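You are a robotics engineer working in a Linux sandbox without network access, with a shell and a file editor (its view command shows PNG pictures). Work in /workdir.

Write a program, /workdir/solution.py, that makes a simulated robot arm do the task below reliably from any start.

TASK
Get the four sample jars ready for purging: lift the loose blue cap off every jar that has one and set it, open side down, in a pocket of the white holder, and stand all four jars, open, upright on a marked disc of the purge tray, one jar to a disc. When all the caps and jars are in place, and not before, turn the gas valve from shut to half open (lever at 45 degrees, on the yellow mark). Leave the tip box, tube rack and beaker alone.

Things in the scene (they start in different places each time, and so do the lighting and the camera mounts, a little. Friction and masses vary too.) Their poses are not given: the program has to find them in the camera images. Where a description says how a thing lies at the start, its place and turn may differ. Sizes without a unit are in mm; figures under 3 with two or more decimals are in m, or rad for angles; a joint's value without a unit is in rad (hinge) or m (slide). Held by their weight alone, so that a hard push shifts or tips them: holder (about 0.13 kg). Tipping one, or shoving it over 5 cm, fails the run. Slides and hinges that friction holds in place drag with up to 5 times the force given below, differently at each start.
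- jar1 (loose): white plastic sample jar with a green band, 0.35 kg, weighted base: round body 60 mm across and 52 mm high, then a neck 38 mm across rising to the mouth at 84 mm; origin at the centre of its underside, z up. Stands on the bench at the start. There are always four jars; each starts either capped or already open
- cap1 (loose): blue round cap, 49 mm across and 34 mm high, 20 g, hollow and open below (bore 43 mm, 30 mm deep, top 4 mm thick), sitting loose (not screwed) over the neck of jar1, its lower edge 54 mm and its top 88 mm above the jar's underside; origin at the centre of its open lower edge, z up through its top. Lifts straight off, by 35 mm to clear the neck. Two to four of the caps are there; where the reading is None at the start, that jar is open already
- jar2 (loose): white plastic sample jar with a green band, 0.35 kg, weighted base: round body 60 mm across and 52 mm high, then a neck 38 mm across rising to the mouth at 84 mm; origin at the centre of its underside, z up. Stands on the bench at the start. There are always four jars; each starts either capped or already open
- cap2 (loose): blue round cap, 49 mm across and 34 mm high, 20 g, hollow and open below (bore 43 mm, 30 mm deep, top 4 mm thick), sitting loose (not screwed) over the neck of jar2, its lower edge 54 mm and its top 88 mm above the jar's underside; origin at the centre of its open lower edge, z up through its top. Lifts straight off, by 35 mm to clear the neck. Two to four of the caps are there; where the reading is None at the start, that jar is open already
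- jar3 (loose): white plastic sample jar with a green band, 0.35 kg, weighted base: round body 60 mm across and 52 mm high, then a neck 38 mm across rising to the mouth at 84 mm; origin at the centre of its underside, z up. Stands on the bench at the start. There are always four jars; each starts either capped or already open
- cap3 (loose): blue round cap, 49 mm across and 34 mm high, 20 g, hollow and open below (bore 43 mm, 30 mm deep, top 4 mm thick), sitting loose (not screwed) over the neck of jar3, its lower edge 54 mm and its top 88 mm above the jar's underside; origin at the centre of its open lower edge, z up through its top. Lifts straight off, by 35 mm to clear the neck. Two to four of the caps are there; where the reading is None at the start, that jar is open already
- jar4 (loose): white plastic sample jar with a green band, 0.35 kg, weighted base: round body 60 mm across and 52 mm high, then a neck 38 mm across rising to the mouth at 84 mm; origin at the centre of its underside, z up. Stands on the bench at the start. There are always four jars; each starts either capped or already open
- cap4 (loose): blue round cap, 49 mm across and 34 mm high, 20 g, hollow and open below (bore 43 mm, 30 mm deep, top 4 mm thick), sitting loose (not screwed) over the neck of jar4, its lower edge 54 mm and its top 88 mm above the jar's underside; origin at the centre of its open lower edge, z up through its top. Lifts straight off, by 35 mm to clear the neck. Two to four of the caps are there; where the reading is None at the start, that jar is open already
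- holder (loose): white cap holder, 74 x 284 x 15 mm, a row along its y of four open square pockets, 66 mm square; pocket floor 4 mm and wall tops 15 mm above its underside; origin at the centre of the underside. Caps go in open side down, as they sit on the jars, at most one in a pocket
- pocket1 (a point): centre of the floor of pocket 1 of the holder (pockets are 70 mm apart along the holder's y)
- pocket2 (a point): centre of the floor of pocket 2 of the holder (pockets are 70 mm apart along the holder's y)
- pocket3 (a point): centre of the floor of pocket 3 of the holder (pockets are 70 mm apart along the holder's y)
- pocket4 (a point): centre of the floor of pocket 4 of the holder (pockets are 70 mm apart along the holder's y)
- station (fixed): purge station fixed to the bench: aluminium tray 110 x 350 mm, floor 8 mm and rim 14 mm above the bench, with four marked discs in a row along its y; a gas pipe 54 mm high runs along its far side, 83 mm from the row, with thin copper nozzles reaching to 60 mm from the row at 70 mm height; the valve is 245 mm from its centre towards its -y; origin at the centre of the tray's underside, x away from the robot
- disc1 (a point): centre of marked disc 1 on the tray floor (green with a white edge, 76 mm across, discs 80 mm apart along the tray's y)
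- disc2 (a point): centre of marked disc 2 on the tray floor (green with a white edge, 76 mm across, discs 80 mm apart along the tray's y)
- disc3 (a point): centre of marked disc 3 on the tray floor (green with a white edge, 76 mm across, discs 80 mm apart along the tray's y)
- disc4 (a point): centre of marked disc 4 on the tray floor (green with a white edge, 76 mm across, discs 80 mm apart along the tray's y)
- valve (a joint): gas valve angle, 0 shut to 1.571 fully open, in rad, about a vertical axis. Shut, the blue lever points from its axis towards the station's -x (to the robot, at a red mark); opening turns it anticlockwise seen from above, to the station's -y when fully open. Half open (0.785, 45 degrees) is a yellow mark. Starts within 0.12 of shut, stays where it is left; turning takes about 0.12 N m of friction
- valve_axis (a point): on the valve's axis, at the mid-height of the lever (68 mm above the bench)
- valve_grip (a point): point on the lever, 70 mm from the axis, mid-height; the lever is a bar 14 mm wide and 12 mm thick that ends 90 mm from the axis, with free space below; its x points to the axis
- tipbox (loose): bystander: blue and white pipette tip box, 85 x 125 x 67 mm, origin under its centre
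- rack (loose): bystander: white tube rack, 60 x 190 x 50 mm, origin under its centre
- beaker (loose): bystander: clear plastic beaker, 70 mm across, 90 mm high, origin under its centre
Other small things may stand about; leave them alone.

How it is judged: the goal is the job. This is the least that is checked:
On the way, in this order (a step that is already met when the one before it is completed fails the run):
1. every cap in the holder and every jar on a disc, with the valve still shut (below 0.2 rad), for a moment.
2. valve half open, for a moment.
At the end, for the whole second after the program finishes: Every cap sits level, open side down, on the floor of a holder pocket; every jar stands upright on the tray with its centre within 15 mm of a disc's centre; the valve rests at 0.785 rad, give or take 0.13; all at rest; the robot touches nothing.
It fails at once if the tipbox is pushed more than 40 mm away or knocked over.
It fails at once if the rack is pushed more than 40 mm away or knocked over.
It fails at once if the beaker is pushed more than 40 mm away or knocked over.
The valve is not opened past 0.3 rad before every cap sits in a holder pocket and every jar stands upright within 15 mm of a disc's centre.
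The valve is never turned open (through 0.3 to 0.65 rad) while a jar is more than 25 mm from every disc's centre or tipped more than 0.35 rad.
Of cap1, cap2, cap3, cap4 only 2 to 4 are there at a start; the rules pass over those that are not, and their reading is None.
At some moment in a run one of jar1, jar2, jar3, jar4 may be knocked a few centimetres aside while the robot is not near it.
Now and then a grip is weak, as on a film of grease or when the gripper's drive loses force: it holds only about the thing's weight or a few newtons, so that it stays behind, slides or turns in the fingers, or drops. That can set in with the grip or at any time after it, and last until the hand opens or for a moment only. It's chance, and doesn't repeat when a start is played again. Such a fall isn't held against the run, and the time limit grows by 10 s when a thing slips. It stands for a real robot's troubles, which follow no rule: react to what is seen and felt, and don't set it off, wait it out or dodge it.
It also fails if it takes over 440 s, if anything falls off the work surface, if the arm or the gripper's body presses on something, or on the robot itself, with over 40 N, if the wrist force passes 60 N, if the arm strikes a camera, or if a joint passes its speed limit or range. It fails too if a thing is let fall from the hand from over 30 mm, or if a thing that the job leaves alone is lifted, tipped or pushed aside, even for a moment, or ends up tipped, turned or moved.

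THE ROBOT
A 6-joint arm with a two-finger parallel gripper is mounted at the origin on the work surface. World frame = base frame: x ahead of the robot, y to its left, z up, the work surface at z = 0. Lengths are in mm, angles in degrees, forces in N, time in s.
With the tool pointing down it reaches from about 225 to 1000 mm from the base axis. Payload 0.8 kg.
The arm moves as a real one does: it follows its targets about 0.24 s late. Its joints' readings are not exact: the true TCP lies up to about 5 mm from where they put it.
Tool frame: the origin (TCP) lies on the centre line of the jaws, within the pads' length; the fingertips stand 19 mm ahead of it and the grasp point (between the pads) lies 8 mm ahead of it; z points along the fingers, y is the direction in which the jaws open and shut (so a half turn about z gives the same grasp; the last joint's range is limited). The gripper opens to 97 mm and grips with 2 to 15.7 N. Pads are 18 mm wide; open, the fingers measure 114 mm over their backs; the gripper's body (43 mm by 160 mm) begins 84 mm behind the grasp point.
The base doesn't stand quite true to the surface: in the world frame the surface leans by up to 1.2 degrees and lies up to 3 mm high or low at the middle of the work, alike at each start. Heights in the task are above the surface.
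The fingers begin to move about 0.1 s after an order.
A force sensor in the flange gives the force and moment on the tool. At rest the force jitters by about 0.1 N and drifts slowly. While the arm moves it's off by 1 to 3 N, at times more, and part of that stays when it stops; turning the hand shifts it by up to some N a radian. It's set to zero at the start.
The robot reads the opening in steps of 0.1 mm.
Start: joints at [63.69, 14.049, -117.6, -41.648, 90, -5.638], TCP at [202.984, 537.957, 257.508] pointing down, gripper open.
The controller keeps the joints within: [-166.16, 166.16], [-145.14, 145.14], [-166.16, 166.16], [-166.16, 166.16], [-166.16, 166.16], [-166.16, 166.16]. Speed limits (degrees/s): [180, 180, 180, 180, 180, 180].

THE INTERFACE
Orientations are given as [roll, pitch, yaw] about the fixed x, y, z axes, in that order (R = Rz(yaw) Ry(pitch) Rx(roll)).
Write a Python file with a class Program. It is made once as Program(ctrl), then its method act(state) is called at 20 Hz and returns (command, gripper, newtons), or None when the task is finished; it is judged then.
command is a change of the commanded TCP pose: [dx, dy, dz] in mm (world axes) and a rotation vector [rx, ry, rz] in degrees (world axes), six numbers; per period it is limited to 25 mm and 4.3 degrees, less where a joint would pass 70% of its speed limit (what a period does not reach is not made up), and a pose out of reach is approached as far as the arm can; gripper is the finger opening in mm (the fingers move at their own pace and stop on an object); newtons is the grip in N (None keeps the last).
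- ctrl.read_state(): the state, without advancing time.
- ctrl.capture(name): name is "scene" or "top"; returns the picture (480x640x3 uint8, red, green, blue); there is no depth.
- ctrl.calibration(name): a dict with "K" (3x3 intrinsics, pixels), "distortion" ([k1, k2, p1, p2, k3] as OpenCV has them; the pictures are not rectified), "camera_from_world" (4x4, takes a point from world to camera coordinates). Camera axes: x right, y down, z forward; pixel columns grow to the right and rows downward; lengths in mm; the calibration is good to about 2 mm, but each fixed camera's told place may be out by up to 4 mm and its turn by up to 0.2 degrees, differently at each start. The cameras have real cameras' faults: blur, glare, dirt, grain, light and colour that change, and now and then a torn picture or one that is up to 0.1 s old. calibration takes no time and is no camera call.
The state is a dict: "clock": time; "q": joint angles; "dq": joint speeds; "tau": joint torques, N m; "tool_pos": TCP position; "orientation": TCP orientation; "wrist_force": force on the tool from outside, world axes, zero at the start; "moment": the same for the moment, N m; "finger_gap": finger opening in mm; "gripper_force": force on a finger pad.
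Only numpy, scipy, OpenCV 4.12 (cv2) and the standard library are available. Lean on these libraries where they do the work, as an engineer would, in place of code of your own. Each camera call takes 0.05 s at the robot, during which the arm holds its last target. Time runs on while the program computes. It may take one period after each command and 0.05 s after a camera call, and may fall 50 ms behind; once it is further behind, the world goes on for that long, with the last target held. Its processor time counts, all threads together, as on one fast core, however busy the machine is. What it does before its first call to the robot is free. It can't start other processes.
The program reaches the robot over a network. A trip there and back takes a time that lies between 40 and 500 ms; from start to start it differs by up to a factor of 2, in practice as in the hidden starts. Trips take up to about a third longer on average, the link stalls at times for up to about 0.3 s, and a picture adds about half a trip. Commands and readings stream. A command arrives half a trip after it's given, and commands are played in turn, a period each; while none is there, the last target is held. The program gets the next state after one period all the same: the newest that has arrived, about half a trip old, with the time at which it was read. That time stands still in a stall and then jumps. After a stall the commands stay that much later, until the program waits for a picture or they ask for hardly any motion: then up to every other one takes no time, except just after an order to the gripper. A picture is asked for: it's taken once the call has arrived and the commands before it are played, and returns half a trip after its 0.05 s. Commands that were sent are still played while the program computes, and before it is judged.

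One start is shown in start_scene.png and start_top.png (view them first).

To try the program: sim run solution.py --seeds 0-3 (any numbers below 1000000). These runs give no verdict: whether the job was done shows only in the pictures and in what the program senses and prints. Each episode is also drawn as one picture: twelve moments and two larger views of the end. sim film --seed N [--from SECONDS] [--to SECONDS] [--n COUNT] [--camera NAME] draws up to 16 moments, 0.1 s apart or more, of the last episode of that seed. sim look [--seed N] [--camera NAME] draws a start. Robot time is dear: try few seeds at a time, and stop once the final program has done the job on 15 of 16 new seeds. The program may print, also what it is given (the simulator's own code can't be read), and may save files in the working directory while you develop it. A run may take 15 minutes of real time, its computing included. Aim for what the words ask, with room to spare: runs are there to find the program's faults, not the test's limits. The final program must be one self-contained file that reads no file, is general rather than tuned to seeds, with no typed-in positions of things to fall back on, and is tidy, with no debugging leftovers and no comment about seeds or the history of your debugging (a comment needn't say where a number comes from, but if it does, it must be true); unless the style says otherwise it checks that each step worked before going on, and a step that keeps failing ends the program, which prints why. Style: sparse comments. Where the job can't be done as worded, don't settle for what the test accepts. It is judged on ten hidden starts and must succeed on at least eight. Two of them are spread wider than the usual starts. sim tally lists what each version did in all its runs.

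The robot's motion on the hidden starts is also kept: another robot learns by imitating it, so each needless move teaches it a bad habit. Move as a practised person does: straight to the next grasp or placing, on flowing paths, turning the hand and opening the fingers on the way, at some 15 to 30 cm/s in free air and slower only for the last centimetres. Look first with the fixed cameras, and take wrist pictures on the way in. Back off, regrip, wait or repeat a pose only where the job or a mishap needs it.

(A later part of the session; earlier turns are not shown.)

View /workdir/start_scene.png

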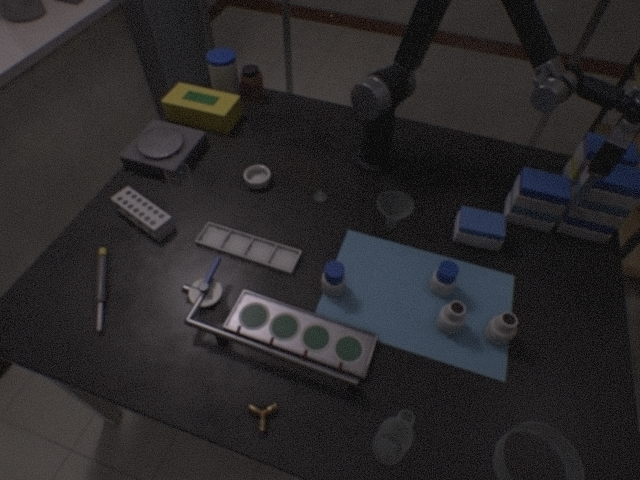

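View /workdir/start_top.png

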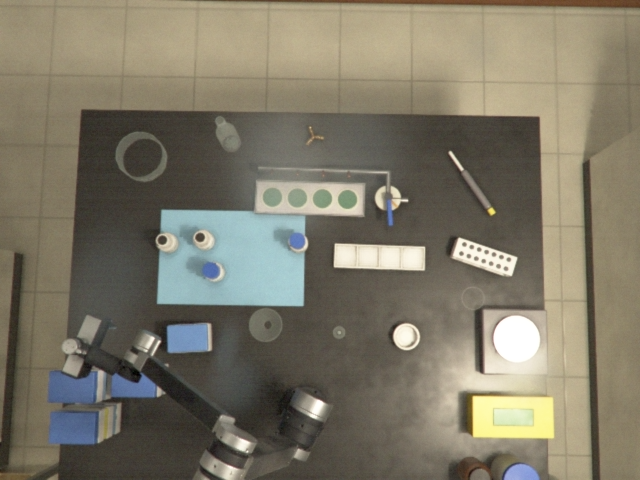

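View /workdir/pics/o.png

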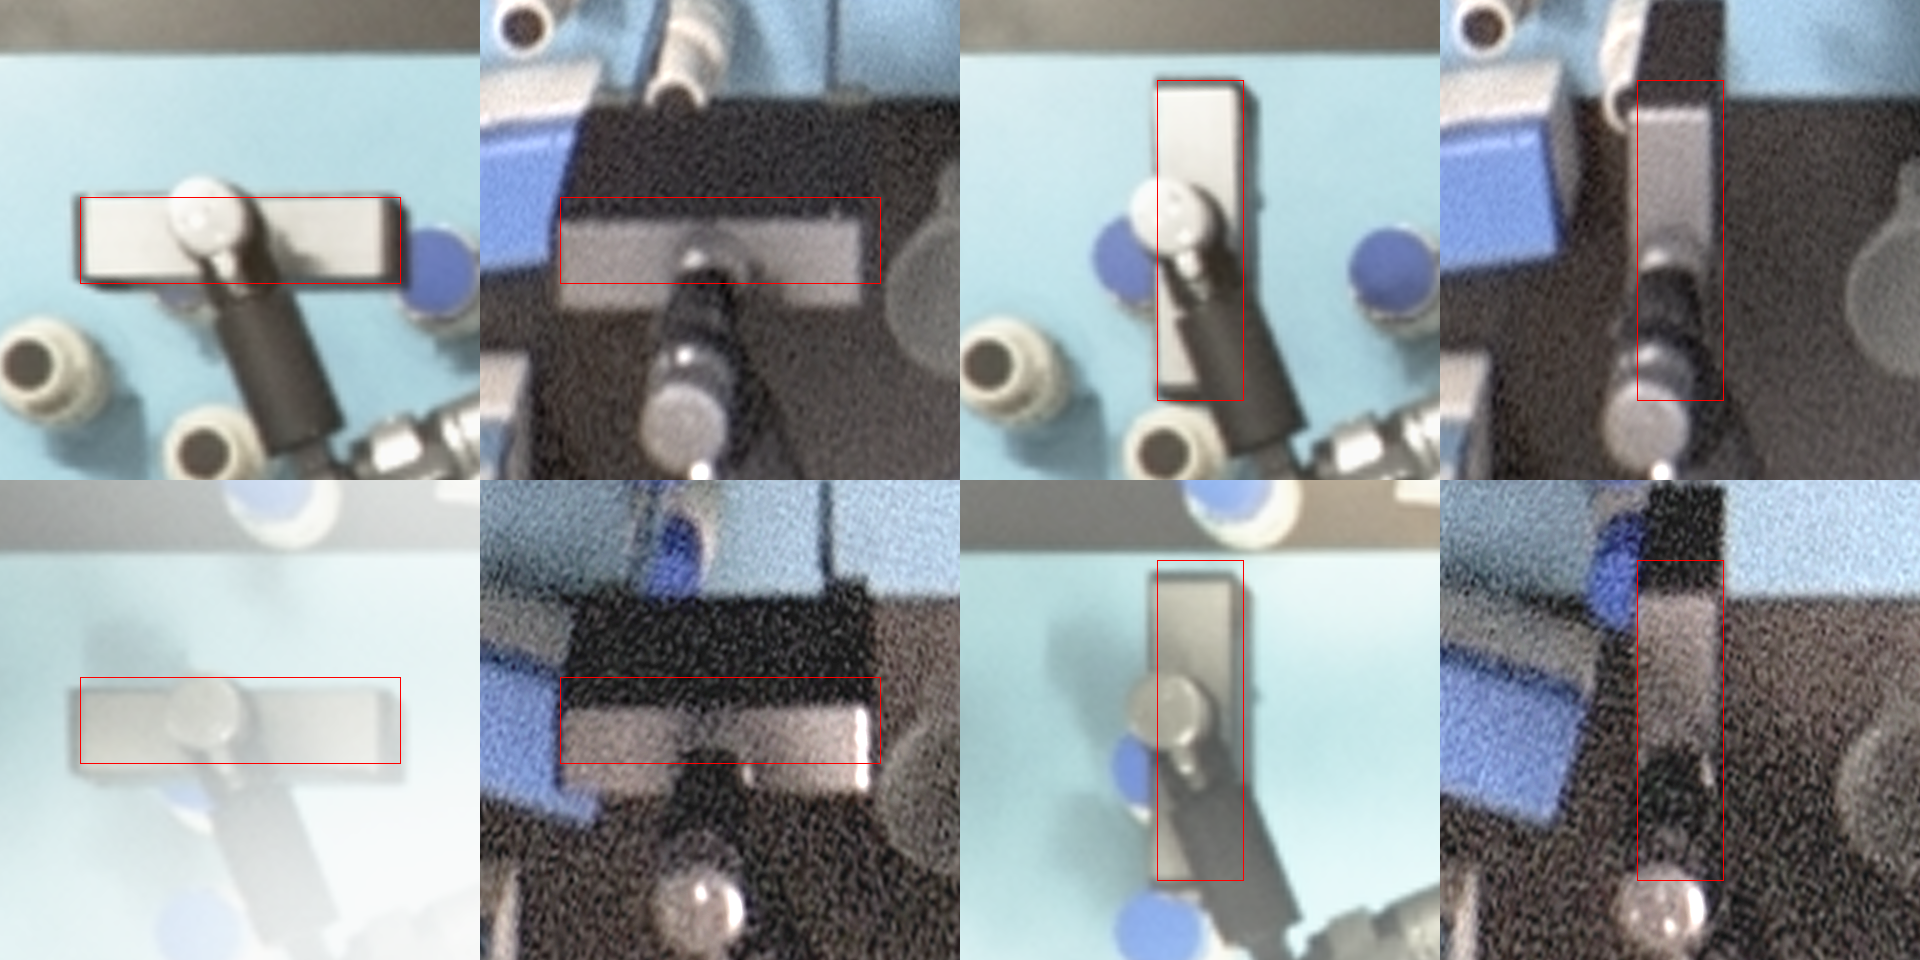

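```bash
cd /workdir; cat > t3.py <<'E'
import pickle,glob
from vis import *
fs=sorted(glob.glob('data/*.pkl'))
rows=[]
for i in (2,4,5,8,17):
    d=pickle.load(open(fs[i],'rb'));r=[]
    for n in('top','scene'):
        c=Camera(d[n+'_cal']);v=View(c,d[n][0])
        G=grid(np.arange(760,260,-2.),np.arange(520,-420,-2.),[60]).reshape(250,-1,3);uv=c.project(G)
        for cue,lo,hi in(('blue',-1,3),('white',0,6)):
            r.append(np.clip((cv2.remap(v.cues[cue],uv,None,cv2.INTER_LINEAR)-lo)/(hi-lo)*255,0,255).astype(np.uint8))
    rows.append(np.hstack(r))
cv2.imwrite('pics/o.png',np.vstack(rows))
np.set_printoptions(precision=1,suppress=True,linewidth=200)
log,pics,cal=pickle.load(open('exp/e3975.pkl','rb'))
k=[i for i,l in enumerate(log) if l[0]['wrist_force'][2]>3 and l[1][0]==310][0]
for st,p,g in log[k-3:k+30:2]: print(round(st['clock'],2),p[2],st['tool_pos'][2].round(2),st['wrist_force'])
for f in fs:
    d=pickle.load(open(f,'rb'))
    out=[]
    for n in('top','scene'):
        a,b=[cv2.GaussianBlur(x.mean(2).astype(np.float32),(0,0),1) for x in d[n][:2]]
        out.append(max(np.abs(cv2.phaseCorrelate(a[j:j+80],b[j:j+80])[0]).max() for j in range(80,400,80)))
    print(np.round(out,1),end=' ')
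E
python3 t3.py
```

View /workdir/pics/o.png

```text
37.56 13.25 18.0 [ 0.9 -1.4 -0. ]
37.66 12.75 17.5 [ 0.8 -1.8 -0.2]
37.76 12.75 17.4 [-4.9 -0.  11.4]
37.88 12.75 17.36 [-10.6   1.2  22.3]
37.99 12.75 17.35 [-10.8   1.6  26.8]
38.07 12.75 17.35 [-11.2   1.4  29.8]
38.17 12.75 17.34 [-11.9   1.5  33.7]
38.23 12.75 17.33 [-12.    1.5  36.9]
38.38 12.75 17.32 [-12.4   1.6  42.1]
38.48 12.75 17.31 [-12.4   1.6  43.8]
38.57 12.75 17.31 [-12.5   1.4  44.1]
38.65 12.75 17.31 [-12.6   1.5  44.4]
38.77 12.75 17.31 [-12.4   1.5  44.5]
38.87 12.75 17.31 [-12.6   1.6  44.5]
38.98 12.75 17.31 [-12.7   1.5  44.7]
40.66 20.35276967930029 17.31 [-12.3   1.5  44.8]
40.73 39.95991253644315 17.31 [-12.6   1.5  44.7]
[0. 0.] [0. 0.] [0. 0.] [0. 0.] [0.1 0.1] [0. 0.] [0. 0.] [0.  0.1] [0. 0.] [0. 0.] [0. 0.] [0.  0.1] [0. 0.] [0.  0.1] [0. 0.] [0. 0.] [0. 0.] [0. 0.] [0. 0.] [0. 0.]
```

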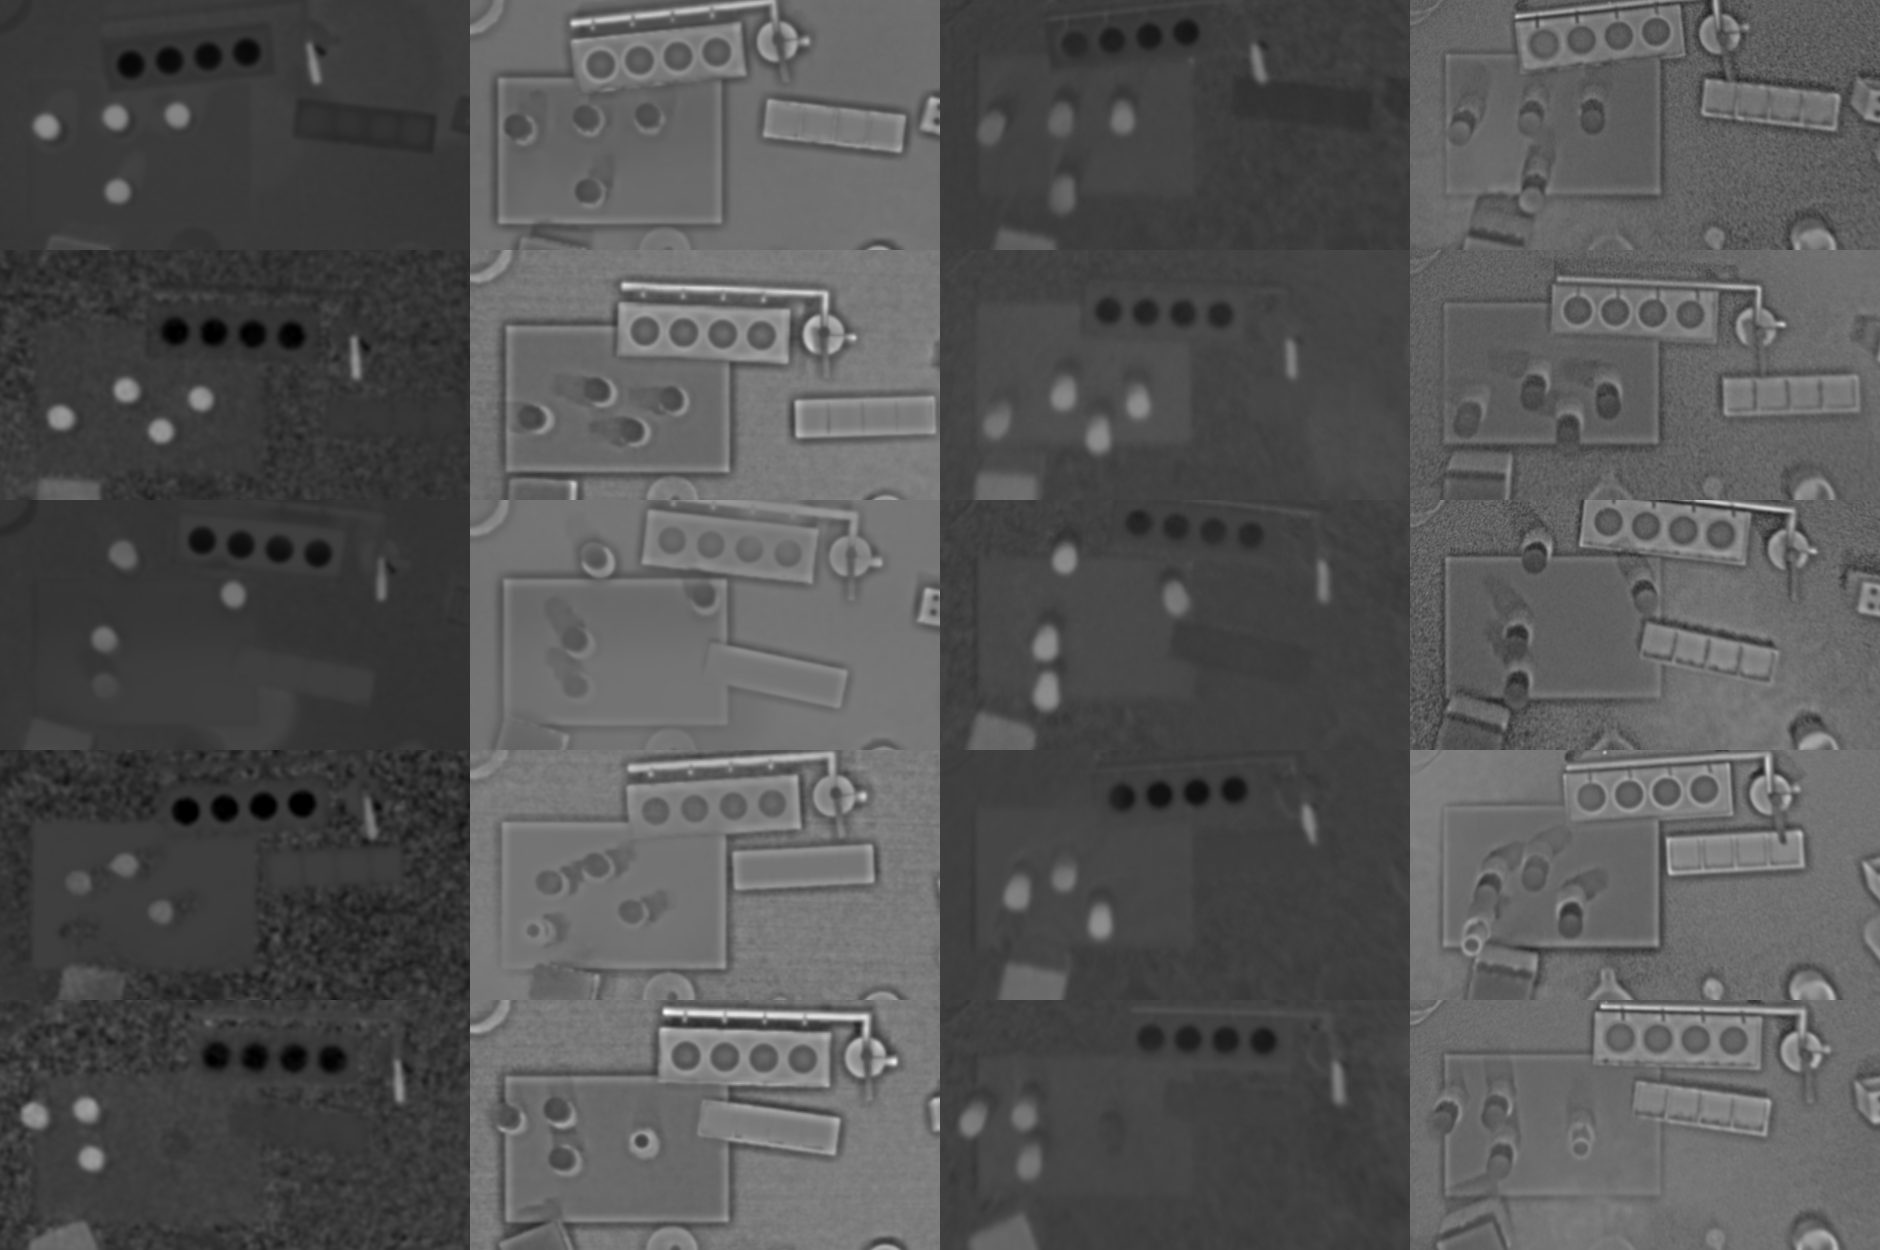

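```bash
cd /workdir; cat > solution.py <<'E'
"""Uncap four sample jars, stand them on the purge tray, then open the gas valve half way.

Lengths are in mm and angles in rad. Heights are measured from the bench.
"""
from dataclasses import dataclass, replace

import cv2
import numpy as np
from scipy import ndimage, optimize
from scipy.spatial import ConvexHull
from scipy.spatial.transform import Rotation

cv2.setNumThreads(1)

PERIOD = 0.05
BENCH = np.array([-0.00066, -0.00706, -1.57])  # bench z = BENCH . (x, y, 1), measured by touch
WORK_X, WORK_Y = (230, 880), (-480, 620)

TCP_TO_GRASP, GRASP_TO_TIP, GRASP_TO_HAND_TOP = 8.0, 11.0, 160.0
SPEED, ACCELERATION, CREEP = 280.0, 650.0, 17.0
MM_PER_RAD = 220.0
CLEAR = 18.0

POCKET_FLOOR, TRAY_FLOOR = 4.0, 8.0
POCKETS = np.array([[0.0, y] for y in (-105, -35, 35, 105)])
DISCS = np.array([[0.0, y] for y in (-120, -40, 40, 120)])
VALVE_AXIS = np.array([0.0, -245.0])
LEVER_RADIUS, LEVER_HEIGHT, HALF_OPEN = 70.0, 68.0, np.pi / 4
SEEN = 0.2


class Failure(Exception):
    """The job can't go on."""


class Mishap(Exception):
    """A move was cut short."""


def unit(angle):
    return np.stack([np.cos(angle), np.sin(angle)], -1)


def distance(a, b):
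    return np.linalg.norm(np.asarray(a)[..., :2] - np.asarray(b)[..., :2], axis=-1)


def placed(pose, points):
    """Points of a frame with pose (x, y, turn), in the world."""
    return pose[:2] + np.asarray(points) @ unit(pose[2] + np.array([0, np.pi / 2]))


def local(pose, points):
    return (np.asarray(points) - pose[:2]) @ unit(pose[2] + np.array([0, np.pi / 2])).T


def grid(*axes):
    return np.stack(np.meshgrid(*axes, indexing="ij"), -1).reshape(-1, len(axes))


def around(pose, radius, step, turns=(0,)):
    span = np.arange(-radius, radius + step / 2, step)
    return np.r_[pose, 0][:3] + grid(span, span, turns)


# ---------------------------------------------------------------- seeing

@dataclass(frozen=True)
class Outline:
    """Edge points and outward normals of an upright solid, and the colour cue that is higher inside it."""
    cue: str
    points: np.ndarray
    normals: np.ndarray
    top: float
    bottom: float
    inside: float
    outside: float
    turns: bool = False

    def raised(self, height):
        return replace(self, top=self.top + height, bottom=self.bottom + height)


def circles(radius, count, centres=((0, 0),)):
    normals = unit((np.arange(count) + 0.5) * 2 * np.pi / count)
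    return np.vstack([c + radius * normals for c in np.array(centres)]), np.tile(normals, (len(centres), 1))


def rectangle(half_x, half_y, xs, ys, sides=(-1, 1)):
    rows = [(s * half_x, y, s, 0) for y in ys for s in sides] + [(x, s * half_y, 0, s) for x in xs for s in (-1, 1)]
    return np.hsplit(np.array(rows, float), 2)


CAP = Outline("blue", *circles(24.5, 20), 34, 0, 9, 9)
MOUTH = Outline("dark", *circles(14.5, 16), 84, 84, 5, 2.5)
DISC_ROW = Outline("green", *circles(30, 8, DISCS), 8, 8, 8, 8, True)
HOLDER = Outline("white", *rectangle(37, 142, (-24, -8, 8, 24), np.linspace(-130, 130, 10)), 15, 15, 9, 9, True)
TIP_BOX = Outline("blue", *rectangle(42, 62, (-28, 0, 28), (-45, -15, 15, 45)), 67, 62, 12, 12, True)
LEVER = Outline("blue", *rectangle(0, 7, np.linspace(-84, -30, 10), ()), 74, 62, 5, 7)
HAND = Outline("white", *rectangle(21, 75, np.linspace(-14, 14, 5), (-66, -56, -46, -36, 36, 46, 56, 66), (1,)),
               0, 0, 4, 3)


class Camera:
    def __init__(self, calibration):
        self.K = np.array(calibration["K"], float)
        self.told = np.array(calibration["camera_from_world"], float)
        self.maps = cv2.initUndistortRectifyMap(self.K, np.array(calibration["distortion"], float), None, self.K,
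                                                (640, 480), cv2.CV_32FC1)
        self.correct(np.zeros(6))

    def correct(self, error):
        """Shift (mm) and turn (degrees) the camera from its told pose."""
        R = Rotation.from_rotvec(error[3:], degrees=True).as_matrix() @ self.told[:3, :3]
        self.place = error[:3] - self.told[:3, :3].T @ self.told[:3, 3]
        world_from_bench = np.eye(4)
        world_from_bench[2, [0, 1, 3]] = BENCH
        self.P = self.K @ np.c_[R, -R @ self.place] @ world_from_bench

    def project(self, points):
        points = np.asarray(points)
        return cv2.perspectiveTransform(points.reshape(-1, 1, 3), self.P).reshape(points.shape[:-1] + (2,))

    def locate(self, pixel, height):
        p = np.linalg.solve(np.c_[self.P[:, :2], self.P[:, 2] * height + self.P[:, 3]], np.r_[pixel, 1])
        return p[:2] / p[2]


class View:
    """One picture, turned into colour cues that depend little on exposure."""

    def __init__(self, camera, picture):
        self.camera = camera
        image = cv2.remap(picture.astype(np.float32), *camera.maps, cv2.INTER_LINEAR)
        r, g, b = cv2.split(cv2.GaussianBlur(image, (0, 0), 0.7))
        grey = (r + g + b) / 3
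        near, wide = cv2.GaussianBlur(grey, (0, 0), 2) + 25, cv2.blur(grey, (13, 13)) + 10
        self.cues = {"blue": (b + 0.4 * r - 1.4 * g) / (0.25 * near), "green": (g - 0.6 * r - 0.4 * b) / (0.12 * near),
                     "dark": -grey / (0.35 * wide), "white": r / (0.3 * wide)}

    def contrast(self, shape, poses, reach=np.inf):
        """For each pose and edge point, the cue just inside less the cue just outside."""
        poses = np.atleast_2d(np.float32(poses))
        turn = np.exp(1j * poses[:, 2:])
        edge = poses[:, :1] + 1j * poses[:, 1:2] + turn * np.complex64(shape.points @ [1, 1j])
        normal = turn * np.complex64(shape.normals @ [1, 1j])
        facing = ((complex(*self.camera.place[:2]) - edge) * normal.conj()).real > 0
        height = np.where(facing, np.float32(shape.bottom), np.float32(shape.top))
        values = []
        for step in (-min(shape.inside, reach), min(shape.outside, reach)):
            p = edge + step * normal
            pixels = self.camera.project(np.float32(np.stack([p.real, p.imag, height], -1)))
            values.append(cv2.remap(self.cues[shape.cue], pixels, None, cv2.INTER_LINEAR))
        return values[0] - values[1]

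    def score(self, shape, poses):
        """Near 1 where the whole outline shows, 0 or less where only part of it does."""
        poses = np.atleast_2d(poses)
        parts = (np.tanh(self.contrast(shape, part)) for part in np.array_split(poses, len(poses) // 4000 + 1))
        return np.concatenate([d.mean(1) - 0.7 * d.std(1) for d in parts])

    def find(self, shape, poses):
        """The best of the poses, refined, with its score."""
        pose = poses[np.argmax(self.score(shape, poses))]
        for step in (1.5, 0.6, 0.2):
            trials = around(pose, 3 * step, step, np.arange(-3, 4) * step / 120 if shape.turns else (0,))
            pose = trials[np.argmax(np.tanh(self.contrast(shape, trials, max(3, 3 * step)) / 2).sum(1))]
        return self.score(shape, pose)[0], pose


@dataclass
class Sighting:
    """One thing, as each camera finds it."""
    shape: Outline
    scores: np.ndarray
    poses: np.ndarray

    @classmethod
    def near(cls, views, shape, pose, radius):
        trials = around(pose, radius, 2, np.radians([-2, 0, 2]) if shape.turns else (0,))
        return cls(shape, *map(np.array, zip(*(view.find(shape, trials) for view in views))))

    @property
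    def pose(self):
        return np.average(self.poses, axis=0, weights=np.maximum(self.scores, 0.02) ** 2 * [6, 1])


def search(views, shape, poses, count=1, slack=14):
    """Sightings at the best places, given a (top, scene) pair of views that may disagree by the slack."""
    top, scene = (view.score(shape, poses) for view in views)
    found = []
    for _ in range(count):
        best = poses[np.argmax(np.maximum(top, 0) + np.maximum(scene, 0))]
        found.append(Sighting.near(views, shape, best, slack))
        top[distance(poses, best) < 45] = scene[distance(poses, best) < 45] = -1
    return found


@dataclass(eq=False)
class Jar:
    xy: np.ndarray
    capped: bool


@dataclass(eq=False)
class Cap:
    xy: np.ndarray
    checked: bool = False


class Bench:
    """What is known of the things on the bench."""

    def __init__(self, top, scene):
        self.cameras = top, scene
        self.pairs, self.hand_marks = [], []
        self.jars, self.caps = [], []
        self.station = self.holder = self.tip_box = self.first_views = self.area = None
        self.valve_angle = 0.0

    @property
    def discs(self):
        return placed(self.station, DISCS)

    @property
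    def pockets(self):
        return placed(self.holder, POCKETS)

    @property
    def valve_axis(self):
        return placed(self.station, VALVE_AXIS)

    def lever_point(self, angle, radius=LEVER_RADIUS):
        return self.valve_axis - radius * unit(self.station[2] + angle)

    def floor(self, xy):
        if np.all(np.abs(local(self.station, xy)) < (55, 175)):
            return TRAY_FLOOR
        return POCKET_FLOOR if np.all(np.abs(local(self.holder, xy)) < (37, 142)) else 0.0

    def jar_shape(self, xy, capped):
        return (CAP.raised(54) if capped else MOUTH).raised(self.floor(xy))

    def on_disc(self, jar):
        return not jar.capped and distance(self.discs, jar.xy).min() < 9

    def discover(self, views):
        """Find everything in a first pair of views. Returns what could not be found, if anything."""
        poses = grid(np.arange(*WORK_X, 10.0), np.arange(-420, 330, 10.0), np.radians(np.arange(-45, 46, 5.0)))
        station, = search(views, DISC_ROW, poses[poses[:, 0] > 400])
        if station.scores.min() < SEEN or distance(*station.poses) > 22:
            return "the tray"
        self.station = station.pose
        self.pairs = []
        self.add_pair(station, DISCS[[0, 3]], 0.7)
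        self.align()
        self.station = Sighting.near(views, DISC_ROW, self.station, 14).pose

        holder, = search(views, HOLDER, poses[np.abs(local(self.station, poses[:, :2])[:, 0]) > 85], slack=6)
        if holder.scores.max() < SEEN:
            return "the holder"
        self.holder = holder.pose

        poses = grid(np.arange(*WORK_X, 4.0), np.arange(*WORK_Y, 4.0), [0])
        poses = poses[distance(poses, self.valve_axis) > 80]
        found = [s for shape in (CAP.raised(54), MOUTH) for s in search(views, shape, poses, 5, slack=6)]
        found = sorted((s for s in found if distance(*s.poses) < 9), key=lambda s: -s.scores.sum())[:4]
        if len(found) < 4 or found[3].scores.mean() < 1.5 * SEEN:
            return "four jars"
        self.jars = [Jar(s.pose[:2], s.shape.cue == "blue") for s in found]
        for s in found:
            if s.scores.min() > SEEN:
                self.add_pair(s, [(0, 0)], 2.0 if s.shape.cue == "blue" else 0.8)
        if holder.scores.min() > 2 * SEEN:
            self.add_pair(holder, [(0, 0)], 2.0)

        poses = grid(np.arange(200, 700, 12.0), np.arange(*WORK_Y, 12.0), np.radians(np.arange(-90, 90, 15.0)))
        box, = search(views, TIP_BOX, poses, slack=6)
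        self.tip_box = box.pose if box.scores.mean() > SEEN / 2 else None
        self.first_views = views
        self.align()
        self.remeasure()
        self.area = ConvexHull(np.vstack([[j.xy for j in self.jars], self.discs, self.pockets])).equations
        return None

    def add_pair(self, sighting, points, spread):
        height = sighting.shape.top
        for point in points:
            pixels = [camera.project(np.r_[placed(pose, point), height])
                      for camera, pose in zip(self.cameras, sighting.poses)]
            self.pairs.append((*pixels, height, spread))

    def align(self):
        """Correct both cameras so that they agree with each other and with where the hand was seen."""
        top, scene = self.cameras
        prior = np.tile([2.5, 2.5, 2.5, 0.1, 0.1, 0.1], 2)

        def residuals(error):
            top.correct(error[:6] * prior[:6])
            scene.correct(error[6:] * prior[6:])
            return np.concatenate([error]
                                  + [(top.locate(a, h) - scene.locate(b, h)) / spread for a, b, h, spread in self.pairs]
                                  + [(scene.locate(pixel, p[2]) - p[:2]) / 0.6 for pixel, p in self.hand_marks])

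        residuals(optimize.least_squares(residuals, np.zeros(12), method="lm", ftol=1e-3).x)

    def remeasure(self):
        views = self.first_views
        self.station = Sighting.near(views, DISC_ROW, self.station, 10).pose
        self.holder = Sighting.near(views, HOLDER, self.holder, 10).pose
        for jar in self.jars:
            jar.xy = Sighting.near(views, self.jar_shape(jar.xy, jar.capped), jar.xy, 10).pose[:2]
        self.valve_angle = self.read_valve(views, np.arange(-0.25, 0.25, 0.005))[1]

    def calibrate_on_hand(self, view, hand):
        """Tie the cameras to the arm by the bright top face of the hand, which must be at rest."""
        height = hand[2] + GRASP_TO_HAND_TOP
        score, pose = view.find(HAND.raised(height), around(hand[[0, 1, 3]], 12, 1.5))
        if score < SEEN:
            return False
        self.hand_marks = [(view.camera.project(np.r_[pose[:2], height]), np.r_[hand[:2], height])]
        self.align()
        self.remeasure()
        return True

    def read_valve(self, views, angles):
        poses = grid(*self.valve_axis[:, None], self.station[2] + angles)
        scores = np.mean([view.score(LEVER, poses) for view in views], 0)
        best = scores > scores.max() - 0.1
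        return scores.max(), angles[best].mean()

    def hidden(self, hand, point):
        """Whether the hand or the arm may stand between the scene camera and a point."""
        camera = self.cameras[1]
        corners = placed(hand[[0, 1, 3]], grid([-25, 25], [-82, 82]))
        parts = ([(*c, hand[2] + h) for c in corners for h in (-GRASP_TO_TIP, GRASP_TO_HAND_TOP)],
                 [(*(hand[:2] * share + c), hand[2] + h) for c in grid([-50, 50], [-50, 50])
                  for share, h in ((1, 160), (1, 280), (0.6, 230), (0.3, 700))])
        pixel = tuple(camera.project(point))
        return any(cv2.pointPolygonTest(cv2.convexHull(camera.project(np.float32(part))), pixel, True) > -14
                   for part in parts)

    def follow_jar(self, view, jar):
        """Returns whether the jar is as believed; if it is not, and shows nearby, the belief is changed."""
        shape = self.jar_shape(jar.xy, jar.capped)
        score, pose = view.find(shape, around(jar.xy, 6, 2))
        if score > SEEN and distance(pose, jar.xy) < 7:
            if not jar.capped:
                jar.xy = pose[:2]
            return True
        poses = around(jar.xy, 120, 4)
        others = [other.xy for other in self.jars if other is not jar]
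        poses = poses[(distance(poses[:, None], others).min(1) > 50) & (distance(poses, self.valve_axis) > 60)]
        score, pose = view.find(shape, poses)
        if score > 1.5 * SEEN:
            jar.xy = view.find(self.jar_shape(pose[:2], jar.capped), around(pose, 8, 2))[1][:2]
        return False

    def check(self, view, hand, targets):
        """Compare a scene view with what is believed. Returns whether all that shows is as believed."""
        fine = True
        for jar in self.jars:
            if jar in targets or not self.hidden(hand, np.r_[jar.xy, 86]):
                fine &= self.follow_jar(view, jar)
        for cap in self.caps:
            if not cap.checked:
                score, pose = view.find(CAP.raised(POCKET_FLOOR), around(cap.xy, 8, 2))
                cap.checked = score > SEEN and distance(pose, cap.xy) < 7
                fine &= cap.checked or self.hidden(hand, np.r_[cap.xy, 30])
        return fine

    def obstacles(self, without=None):
        """Rows of x, y, radius and height."""
        rows = [(*j.xy, 30, self.floor(j.xy) + 88) for j in self.jars if j is not without]
        rows += [(*c.xy, 25, 38) for c in self.caps if c is not without]
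        rows += [(*p, 9, 62) for p in placed(self.station, grid([83], np.linspace(-245, 180, 18)))]
        rows += [(*p, 6, 75) for p in placed(self.station, DISCS + (66, 0))]
        rows += [(*self.valve_axis, 45, 80)]
        rows += [(*self.lever_point(self.valve_angle, r), 9, 74) for r in (55, 70, 83)]
        if self.tip_box is not None:
            rows += [(*p, 18, 67) for p in placed(self.tip_box, grid([-28, 0, 28], [-48, -16, 16, 48]))]
        return np.array(rows)


# ---------------------------------------------------------------- planning

def route(start, goal, obstacles, radius, low, area=None):
    """A path (x, y, height) for something of the given radius that rises, crosses over and sinks.

    It crosses at the height `low` or, where it must, over obstacles. Given an area (half-planes) to stay in,
    it bends around them if it can. Returns the cost and the path.
    """
    start, goal = np.array(start, float), np.array(goal, float)
    u = np.linspace(0, 1, 41)[:, None]
    chord = goal[:2] - start[:2]
    length = max(np.linalg.norm(chord), 1e-6)
    bends = np.zeros((1, 2)) if area is None else grid(*[np.linspace(-0.6, 0.6, 13)] * 2)
    sideways = bends @ np.hstack([3 * u * (1 - u) ** 2, 3 * u ** 2 * (1 - u)]).T
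    curves = start[:2] + u * chord + sideways[..., None] * (chord[1], -chord[0])
    steps = np.linalg.norm(np.diff(curves, axis=1), axis=2)

    gaps = distance(curves[:, :, None], obstacles) - obstacles[:, 2] - radius
    margins = np.clip(np.minimum(gaps[0, 0], gaps[0, -1]) - 2, 0, 14)
    heights = np.where(gaps < margins, obstacles[:, 3] + CLEAR, low).max(2)
    heights = np.maximum(heights, low)
    costs = steps.sum(1) + 4 * (heights.max(1) - low)
    if area is not None:
        costs += 10 * np.maximum((curves @ area[:, :2].T + area[:, 2]).max((1, 2)) - 15, 0)
    best = np.argmin(costs)

    needed = ndimage.maximum_filter1d(heights[best], 3)
    needed[[0, -1]] = np.maximum(needed[[0, -1]], (start[2], goal[2]))
    along = u[:, 0] * length
    outline = np.vstack([np.c_[along, needed], [[0, -1000], [length, -1000]]])
    ridge = np.sort(ConvexHull(outline / (length, 1)).vertices)[:-2]
    crossing = np.c_[curves[best], np.interp(along, along[ridge], needed[ridge])]
    return costs[best], np.vstack([start, crossing, goal])


def timed(poses, speed, creep):
    """Round the corners of a chain of poses and sample it once a period. The last `creep` mm are taken slowly."""
    scale = np.array([1, 1, 1, MM_PER_RAD, MM_PER_RAD])
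    points = np.asarray(poses) * scale
    along = np.r_[0, np.cumsum(np.linalg.norm(np.diff(points, axis=0), axis=1))]
    if along[-1] < 0.5:
        return points[-1:] / scale
    even = np.linspace(0, along[-1], int(along[-1] * 2) + 3)
    points = np.stack([np.interp(even, along, column) for column in points.T], 1)
    padded = np.pad(points, ((80, 80), (0, 0)), "reflect", reflect_type="odd")
    points = ndimage.gaussian_filter1d(padded, 20, axis=0)[80:-80]

    steps = np.maximum(np.linalg.norm(np.diff(points, axis=0), axis=1), 1e-6)
    along = np.r_[0, np.cumsum(steps)]
    bend = np.linalg.norm(np.gradient(np.gradient(points, along, axis=0), along, axis=0), axis=1)
    limit = np.minimum(speed ** 2, ACCELERATION / np.maximum(bend, 1e-9))
    limit[along > along[-1] - creep] = CREEP ** 2
    limit[[0, -1]] = 0
    ramp = 2 * ACCELERATION * along
    limit = np.minimum(np.minimum.accumulate(limit - ramp) + ramp,
                       np.minimum.accumulate((limit + ramp)[::-1])[::-1] - ramp)
    speeds = np.sqrt(np.maximum(limit, 0))
    times = np.r_[0, np.cumsum(2 * steps / (speeds[1:] + speeds[:-1]))]
    ticks = np.linspace(0, times[-1], int(times[-1] / PERIOD) + 2)
    samples = np.stack([np.interp(ticks, times, column) for column in points.T], 1)
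    samples = ndimage.uniform_filter1d(np.pad(samples, ((1, 1), (0, 0)), "edge"), 3, axis=0, mode="nearest")
    return samples[1:] / scale


# ---------------------------------------------------------------- moving

def orientation(pose):
    return Rotation.from_euler("xyz", [np.pi, pose[4], pose[3]])


def tcp(pose):
    grasp = pose[:3] + (0, 0, BENCH @ np.r_[pose[:2], 1])
    return grasp - orientation(pose).apply([0, 0, TCP_TO_GRASP])


class Arm:
    """Streams commands. A pose is the grasp point's x, y and height, then the hand's yaw and pitch."""

    def __init__(self):
        self.state = self.pose = None
        self.gap, self.newtons = 97.0, 10.0

    @property
    def measured(self):
        turn = Rotation.from_euler("xyz", self.state["orientation"], degrees=True)
        grasp = self.state["tool_pos"] + turn.apply([0, 0, TCP_TO_GRASP])
        _, pitch, yaw = turn.as_euler("xyz")
        return np.r_[grasp[:2], grasp[2] - BENCH @ np.r_[grasp[:2], 1], yaw, pitch]

    def step(self, pose):
        turn = (orientation(pose) * orientation(self.pose).inv()).as_rotvec(degrees=True)
        command = np.r_[tcp(pose) - tcp(self.pose), turn]
        self.pose = np.array(pose, float)
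        return command, self.gap, self.newtons

    def hold(self, seconds):
        for _ in range(round(seconds / PERIOD)):
            yield self.step(self.pose)

    def move(self, poses, speed=SPEED, creep=0.0, watch=None):
        """Run through the poses. `watch` is called each period and returns a reason to back off, or None."""
        for pose in timed(np.vstack([self.pose, poses]), speed, creep):
            velocity = pose - self.pose
            yield self.step(pose)
            reason = watch and watch()
            if reason:
                yield from self.back_off(velocity)
                raise Mishap(reason)

    def back_off(self, velocity):
        for share, rise in zip((0.8, 0.6, 0.4, 0.2, 0, 0, 0), (3, 5, 6, 6, 5, 3, 1)):
            change = velocity * share
            change[2] = rise
            yield self.step(self.pose + change)


@dataclass(frozen=True)
class Grip:
    """How a thing is held: its width there, the grasp point's height above its underside, and how it is carried."""
    width: float
    height: float
    overlap: float
    newtons: float
    carry: float


CAP_GRIP = Grip(width=49, height=28, overlap=17, newtons=7, carry=52)
JAR_GRIP = Grip(width=38, height=75, overlap=20, newtons=12, carry=48)
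ROOM = 26.0


class Program:
    def __init__(self, ctrl):
        self.ctrl = ctrl
        self.arm = Arm()
        self.bench = Bench(*(Camera(ctrl.calibration(name)) for name in ("top", "scene")))
        self.calibrated = False
        self.script = self.run()

    def act(self, state):
        self.arm.state = state
        try:
            return next(self.script, None)
        except Failure as failure:
            print("Stopped:", failure)
            return None

    def view(self, name):
        return View(self.bench.cameras[name == "scene"], self.ctrl.capture(name))

    def run(self):
        bench = self.bench
        for _ in range(6):
            missing = bench.discover((self.view("top"), self.view("scene")))
            if not missing:
                break
        else:
            raise Failure(f"can't find {missing} in the pictures")
        self.arm.pose = self.arm.measured

        mishaps, jar = 0, None
        while mishaps < 10:
            waiting = [j for j in bench.jars if not bench.on_disc(j)]
            try:
                if waiting:
                    jar = jar if jar in waiting else min(waiting, key=self.effort)
                    yield from self.serve(jar)
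                elif (yield from self.set_valve()):
                    print("Done: caps in the holder, jars on the discs, valve half open.")
                    return
            except Mishap as mishap:
                mishaps += 1
                print(f"{self.arm.state['clock']:.1f} s: {mishap}")
        raise Failure("too many mishaps")

    def free_disc(self, jar):
        """The disc to fill: the farthest free one, so that later jars need not pass it."""
        bench = self.bench
        others = [j.xy for j in bench.jars if j is not jar]
        room = distance(bench.discs[:, None], others).min(1)
        free = bench.discs[room >= min(68, room.max())]
        away = distance(free, jar.xy)
        return free[np.argmin(away) if away.min() < 50 else np.argmax(away)]

    def free_pocket(self):
        """The pocket to fill: the farthest of the near ones that will be needed."""
        bench = self.bench
        free = [p for p in bench.pockets if all(distance(p, cap.xy) > 55 for cap in bench.caps)]
        capped = [j.xy for j in bench.jars if j.capped]
        free.sort(key=lambda p: distance(p, np.mean(capped, 0)))
        return free[:len(capped)][-1]

    def effort(self, jar):
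        bench = self.bench
        return route(np.r_[jar.xy, 0], np.r_[self.free_disc(jar), 0], bench.obstacles(jar), 30, JAR_GRIP.carry,
                     bench.area)[0]

    def path(self, points, lift, yaw, pitch=0.0):
        """Poses along a route, turning the hand while it crosses."""
        share = np.r_[0, np.linspace(0, 1, len(points) - 2), 1][:, None]
        return np.c_[points + (0, 0, lift), self.arm.pose[3:] + share * ((yaw, pitch) - self.arm.pose[3:])]

    def travel(self, xy, tips, gap, yaw=0.0):
        """Take the empty hand to a place, with the fingertips at the given height."""
        arm = self.arm
        start = arm.pose[:3] - (0, 0, GRASP_TO_TIP)
        _, points = route(start, np.r_[xy, tips], self.bench.obstacles(), max(gap, arm.gap) / 2 + 12, 40)
        for command in arm.move(self.path(points, GRASP_TO_TIP, yaw)):
            yield command
            if distance(arm.pose, start) > min(40, distance(xy, start) - 1):
                arm.gap = gap
        arm.gap = gap

    def look(self, targets):
        """Check the bench from where the hand is, until a picture brings no surprise."""
        arm, bench = self.arm, self.bench
        settling = not self.calibrated and not bench.caps and not any(map(bench.on_disc, bench.jars))
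        if settling:
            yield from arm.hold(0.45)
        for _ in range(4):
            view = self.view("scene")
            if settling:
                arm.state = self.ctrl.read_state()
                arm.pose = arm.measured
                self.calibrated = bench.calibrate_on_hand(view, arm.pose)
                settling = False
            if bench.check(view, arm.pose, targets):
                return view
        raise Failure("the bench does not look as it should")

    def serve(self, jar):
        """Take the cap off a jar or, if it is open, stand it on a disc."""
        bench = self.bench
        grip = CAP_GRIP if jar.capped else JAR_GRIP
        yield from self.travel(jar.xy, bench.floor(jar.xy) + 88 + CLEAR, grip.width + ROOM)
        yield from self.look([jar])
        source = np.r_[jar.xy, bench.floor(jar.xy) + (54 if jar.capped else 0)]
        yield from self.grasp(source, grip, jar)
        if jar.capped:
            goal = np.r_[self.free_pocket(), POCKET_FLOOR]
            yield from self.carry(source, goal, grip, bench.obstacles())
            jar.capped = False
            bench.caps.append(Cap(goal[:2]))
        else:
            goal = np.r_[self.free_disc(jar), TRAY_FLOOR]
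            try:
                yield from self.carry(source, goal, grip, bench.obstacles(jar))
            finally:
                jar.xy = self.arm.measured[:2]
            jar.xy = goal[:2]

    def grasp_yaw(self, xy, grip, tips, thing):
        """The least turn of the hand at which the open fingers are clear of the neighbours."""
        obstacles = self.bench.obstacles(thing)
        obstacles = obstacles[obstacles[:, 3] > tips - 4]
        yaws = np.radians(np.arange(-90, 91, 10))
        fingers = xy + (grip.width + ROOM + 8) / 2 * unit(yaws[:, None] + (np.pi / 2, -np.pi / 2))
        room = (distance(fingers[:, :, None], obstacles) - obstacles[:, 2]).min((1, 2))
        return yaws[np.argmax(np.minimum(room, 10) - 0.5 * np.abs(yaws))]

    def pressing(self):
        """A watch for moves in which the hand should touch nothing."""
        rest = self.arm.state["wrist_force"][2]
        return lambda: "the hand ran into something" if self.arm.state["wrist_force"][2] - rest > 14 else None

    def grasp(self, source, grip, thing):
        arm = self.arm
        height = source[2] + grip.height
        yaw = self.grasp_yaw(source[:2], grip, height - GRASP_TO_TIP, thing)
        above = max(arm.pose[2] - (8 if distance(arm.pose, source) < 5 else 0), height + grip.overlap + 10)
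        yield from arm.move([(*source[:2], above, yaw, 0), (*source[:2], height, yaw, 0)], watch=self.pressing())
        arm.gap, arm.newtons = grip.width - 8, grip.newtons
        yield from arm.hold(0.25)

    def carry(self, source, goal, grip, obstacles):
        """Lift what is held, set it down at the goal and let go."""
        arm = self.arm
        _, points = route(source, goal, obstacles, 30, grip.carry, self.bench.area)
        lifted = False

        def watch():
            nonlocal lifted
            lifted |= arm.measured[2] > source[2] + grip.height + 5 and distance(arm.measured, source) < 15 \
                and arm.state["finger_gap"] < grip.width + ROOM - 4
            if arm.state["finger_gap"] < grip.width - 5:
                return "the hand lost what it held"
            if lifted and arm.state["finger_gap"] > grip.width + 8:
                return "the hand has a wrong hold"
            return None

        yield from arm.move(self.path(points, grip.height, 0), creep=grip.overlap, watch=watch)
        yield from arm.hold(0.1)
        arm.gap = grip.width + 12
        yield from arm.hold(0.15)

    def set_valve(self):
        """Check that all is in place and turn the lever. Returns whether the job is seen to be done."""
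        arm, bench = self.arm, self.bench
        hover = LEVER_HEIGHT + 6 + CLEAR + 6
        yield from self.travel(bench.lever_point(bench.valve_angle), hover, 40, bench.station[2] + bench.valve_angle)
        for _ in range(4):
            view = yield from self.look(bench.jars)
            if not all(map(bench.on_disc, bench.jars)):
                return False
            score, angle = bench.read_valve([view], np.arange(-0.3, 1.7, 0.005))
            if score < SEEN:
                continue
            if abs(angle - HALF_OPEN) < 0.07:
                return True
            if abs(angle - bench.valve_angle) > 0.06:
                bench.valve_angle = angle
            arc = [(*bench.lever_point(a), LEVER_HEIGHT + 1, bench.station[2] + a, 0)
                   for a in np.linspace(bench.valve_angle, HALF_OPEN, 20)]
            yield from arm.move([(*arc[0][:2], arm.pose[2] - 6, *arc[0][3:]), arc[0]], watch=self.pressing())
            arm.gap, arm.newtons = 6, 12
            yield from arm.hold(0.25)
            yield from arm.move(arc, speed=150)
            bench.valve_angle = HALF_OPEN
            yield from arm.hold(0.3)
            arm.gap = 44
            yield from arm.hold(0.15)
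            yield from arm.move([(*arc[-1][:2], hover + GRASP_TO_TIP + 10, *arc[-1][3:])])
            yield from arm.hold(0.15)
        raise Failure("the valve does not come to rest half open")
E
cat > t4.py <<'E'
import pickle,glob,time,sys
from solution import *
np.set_printoptions(precision=1,suppress=True,linewidth=200)
for i,f in enumerate(sorted(glob.glob('data/*.pkl'))):
    d=pickle.load(open(f,'rb'));R=[]
    for k in range(len(d['top']))[:2]:
        b=Bench(Camera(d['top_cal']),Camera(d['scene_cal']))
        t=time.time();V=[View(c,d[n][k]) for c,n in zip(b.cameras,('top','scene'))]
        m=b.discover(V);t=time.time()-t
        if m: print(i,k,'MISSING',m);continue
        S=[Sighting.near(V,b.jar_shape(j.xy,j.capped),j.xy,6) for j in b.jars]+[Sighting.near(V,HOLDER,b.holder,6)]
        R.append(np.r_[b.holder[:2],b.station[:2],np.sort([j.xy for j in b.jars],0).ravel()])
        if k==0: print(i,'%.2f'%t,*[f"{s.shape.cue[0]}{s.scores[0]:.2f}/{s.scores[1]:.2f}{(s.poses[1]-s.poses[0])[:2]}" for s in S],b.tip_box,'valve',*['%.2f/%.2f'%b.read_valve([v],np.arange(-.3,1.7,.005)) for v in V])
    if len(R)==2 and np.abs(R[0]-R[1]).max()>1.5: print('   rep',R[0]-R[1])
for f in('exp/e3975.pkl','exp/e3054.pkl'):
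    log,pics,cal=pickle.load(open(f,'rb'))
    for st,t,s in pics[::2]:
        a=Arm();a.state=st;h=a.measured
        for n,im in(('top',t),('scene',s)):
            sc,p=View(Camera(cal[n]),im).find(HAND.raised(h[2]+GRASP_TO_HAND_TOP),around(h[[0,1,3]],12,1.5));print(n,sc,p[:2]-h[:2])
E
OMP_NUM_THREADS=1 python3 t4.py
```

```text
0 0.49 b0.90/0.65[-2.6 -1.8] d0.73/0.79[-0.2  0. ] b0.76/0.70[-2.3  0.4] b0.88/0.49[-1.2 -1. ] w0.58/0.57[-1.6 -0. ] [286.5 339.4  -0.3] valve 0.86/0.03 0.69/0.02
1 0.43 d0.94/0.92[0.4 0. ] b0.88/0.82[-3.4 -0.7] b0.84/0.82[-3.7 -1.1] b0.83/0.79[-0.7 -1.1] w0.92/0.82[1.3 4.8] [241.  356.6   0.1] valve 0.84/0.07 0.72/0.03
2 0.45 b0.82/0.54[ 0.2 -0.9] b0.84/0.43[ 0.3 -1.8] b0.84/0.41[ 1.6 -1.8] b0.82/0.43[-3.5 -1.2] w0.87/0.68[0.9 1.3] [244.1 357.9  -0.2] valve 0.80/0.08 0.65/0.08
3 0.50 d0.92/0.94[ 1.3 -0.2] d0.90/0.90[0.4 0.8] b0.84/0.78[-0.6 -0.4] b0.78/0.80[-2.1 -0.2] w0.89/0.72[1.7 2.1] [299.7 423.7   0.1] valve 0.83/0.04 0.67/0.03
4 0.51 b0.89/0.56[-1.4 -1.5] b0.90/0.56[-2.8 -1.9] b0.88/0.48[ 2.9 -0.7] b0.89/0.33[ 1.7 -1.6] w0.82/0.63[-1.5  1.3] [262.9 388.5  -0. ] valve 0.86/0.07 0.60/0.05
5 0.48 b0.78/0.63[-2.4 -1. ] b0.65/0.72[-0.2 -2.2] b0.64/0.72[-1.7 -2.1] b0.19/0.77[-6.8 -1.9] w0.37/-0.19[-0.2  1.2] [274.4 401.3  -0.3] valve 0.67/0.10 0.61/0.11
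   rep [ 0.3  0.2 -0.7  0.4 -3.6 -0.2 -0.4  0.8 -0.3 -0.4 -0.7  0.3]
6 0.45 b0.88/0.70[-2.8  0.5] b0.91/0.66[-2.9 -1.1] b0.86/0.67[-1.5  0.2] b0.82/0.48[-1.9  0.2] w0.95/0.76[-0.1  2.2] [291.  340.8  -0.1] valve 0.85/-0.01 0.64/-0.04
7 0.48 d0.89/0.85[0.4 0.4] b0.86/0.78[-2.6 -1.1] b0.87/0.76[-0.9 -1.4] b0.85/0.74[-0.4 -2.3] w0.71/0.67[0.1 1.1] [279.9 387.4   0.1] valve 0.85/0.07 0.72/0.04
8 0.47 d0.61/0.79[-0.4  0. ] b0.52/0.68[-0.6  0.3] b0.41/0.61[-0.9 -1.1] b0.57/0.32[1.  0.8] w0.84/0.65[0.4 1.1] [278.8 338.4  -0.2] valve 0.74/0.10 0.63/0.09
9 0.51 b0.83/0.77[-3.6 -2.2] b0.77/0.69[0.2 0. ] b0.72/0.73[-0.9 -1.3] b0.64/0.69[ 0.4 -1.5] w0.92/0.84[0.  1.9] [265.2 385.2   0.3] valve 0.75/0.00 0.74/-0.02
10 0.53 b0.88/0.64[-1.3 -0.6] b0.73/0.68[ 1.1 -1.2] b0.85/0.52[0.6 0.9] b0.57/0.52[-1.5  0.3] w0.74/0.60[-0.3  1. ] [324.4 368.8  -0.5] valve 0.54/0.07 0.66/0.07
11 0.47 d0.92/0.67[-0.4  0. ] b0.83/0.61[-1.5 -2.2] b0.83/0.57[-0.6 -1.9] b0.83/0.54[-2.4  0. ] w0.83/0.27[ 0.1 -1.2] [234.4 355.8   0. ] valve 0.81/0.03 0.63/0.03
12 0.47 d0.87/0.90[-0.8  0.4] d0.84/0.92[ 0.2 -0.4] b0.75/0.73[-4.5 -0.7] b0.69/0.67[0.2 0.5] w0.59/0.50[0.3 1.3] [296.2 403.5  -0.2] valve 0.87/0.09 0.67/0.07
13 0.46 b0.88/0.70[0.5 0. ] b0.89/0.70[-3.  -0.6] b0.89/0.66[1.1 0.2] b0.88/0.63[-1.8 -0.5] w0.87/0.54[-0.8  1.3] [266.4 336.2   0.1] valve 0.88/0.08 0.74/0.06
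   rep [-2.   1.  -1.7  0.8 -1.4 -0.3 -2.   0.8 -2.1  0.8 -1.7  0.7]
14 0.43 b0.88/0.71[ 1.2 -1.2] b0.86/0.71[-1.2 -0.3] b0.86/0.68[ 1.2 -0.1] b0.85/0.70[1.2 0.3] w0.87/0.69[-1.1  0.7] [256.2 344.5  -0.2] valve 0.86/0.10 0.73/0.09
15 0.41 d0.91/0.93[0. 1.] b0.88/0.82[-2.7 -1.9] b0.85/0.73[0.  0.4] b0.86/0.60[0.5 0.4] w0.89/0.61[0.1 1.5] [245.2 337.4  -0.1] valve 0.81/-0.00 0.57/0.01
16 0.47 b0.88/0.81[-4.4 -2. ] b0.87/0.78[-0.9 -1.4] b0.84/0.79[-1.  -2.4] b0.84/0.79[-0.6 -2.7] w0.82/0.63[-2.1 -0.3] [276.4 423.1  -0.2] valve 0.78/0.07 0.76/0.06
17 0.45 d0.92/0.60[0.4 0.2] b0.87/0.56[ 0.4 -1.4] b0.88/0.47[0.3 1. ] b0.86/0.38[-0.6 -1.8] w0.72/0.26[ 0.8 -0.4] [265.2 394.7   0.3] valve 0.85/0.10 0.66/0.11
   rep [-0.5 -0.2 -0.2 -0.  -0.1 -0.  -0.4 -0.2  1.7 -0.4 -0.6  0.3]
18 0.47 d0.89/0.80[-0.4  0.2] d0.92/0.64[-0.2 -0.2] b0.88/0.64[-0.1  0.6] b0.85/0.43[-1.5 -0.5] w0.93/0.77[-1.   0.6] [255.6 410.2   0.1] valve 0.80/0.03 0.54/0.05
19 0.48 b0.92/0.80[-2.1 -1.2] b0.88/0.78[-4.8 -0.5] b0.88/0.74[-0.5 -0.3] b0.88/0.70[ 1.7 -1.2] w0.82/0.07[0.7 0.7] [279.8 417.   -0.1] valve 0.86/0.04 0.41/0.03
top 0.6222655 [ -4.4 -13.7]
scene 0.13367634 [ -6.7 -11. ]
top -0.031541035 [-3.  14.3]
scene 0.7380514 [0.7 0.7]
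top 0.17009994 [-13.1  -2.1]
scene 0.9143685 [ 0.3 -3.2]
top 0.026257336 [-8.3  0.3]
scene 0.9785743 [-0.6  0. ]
```

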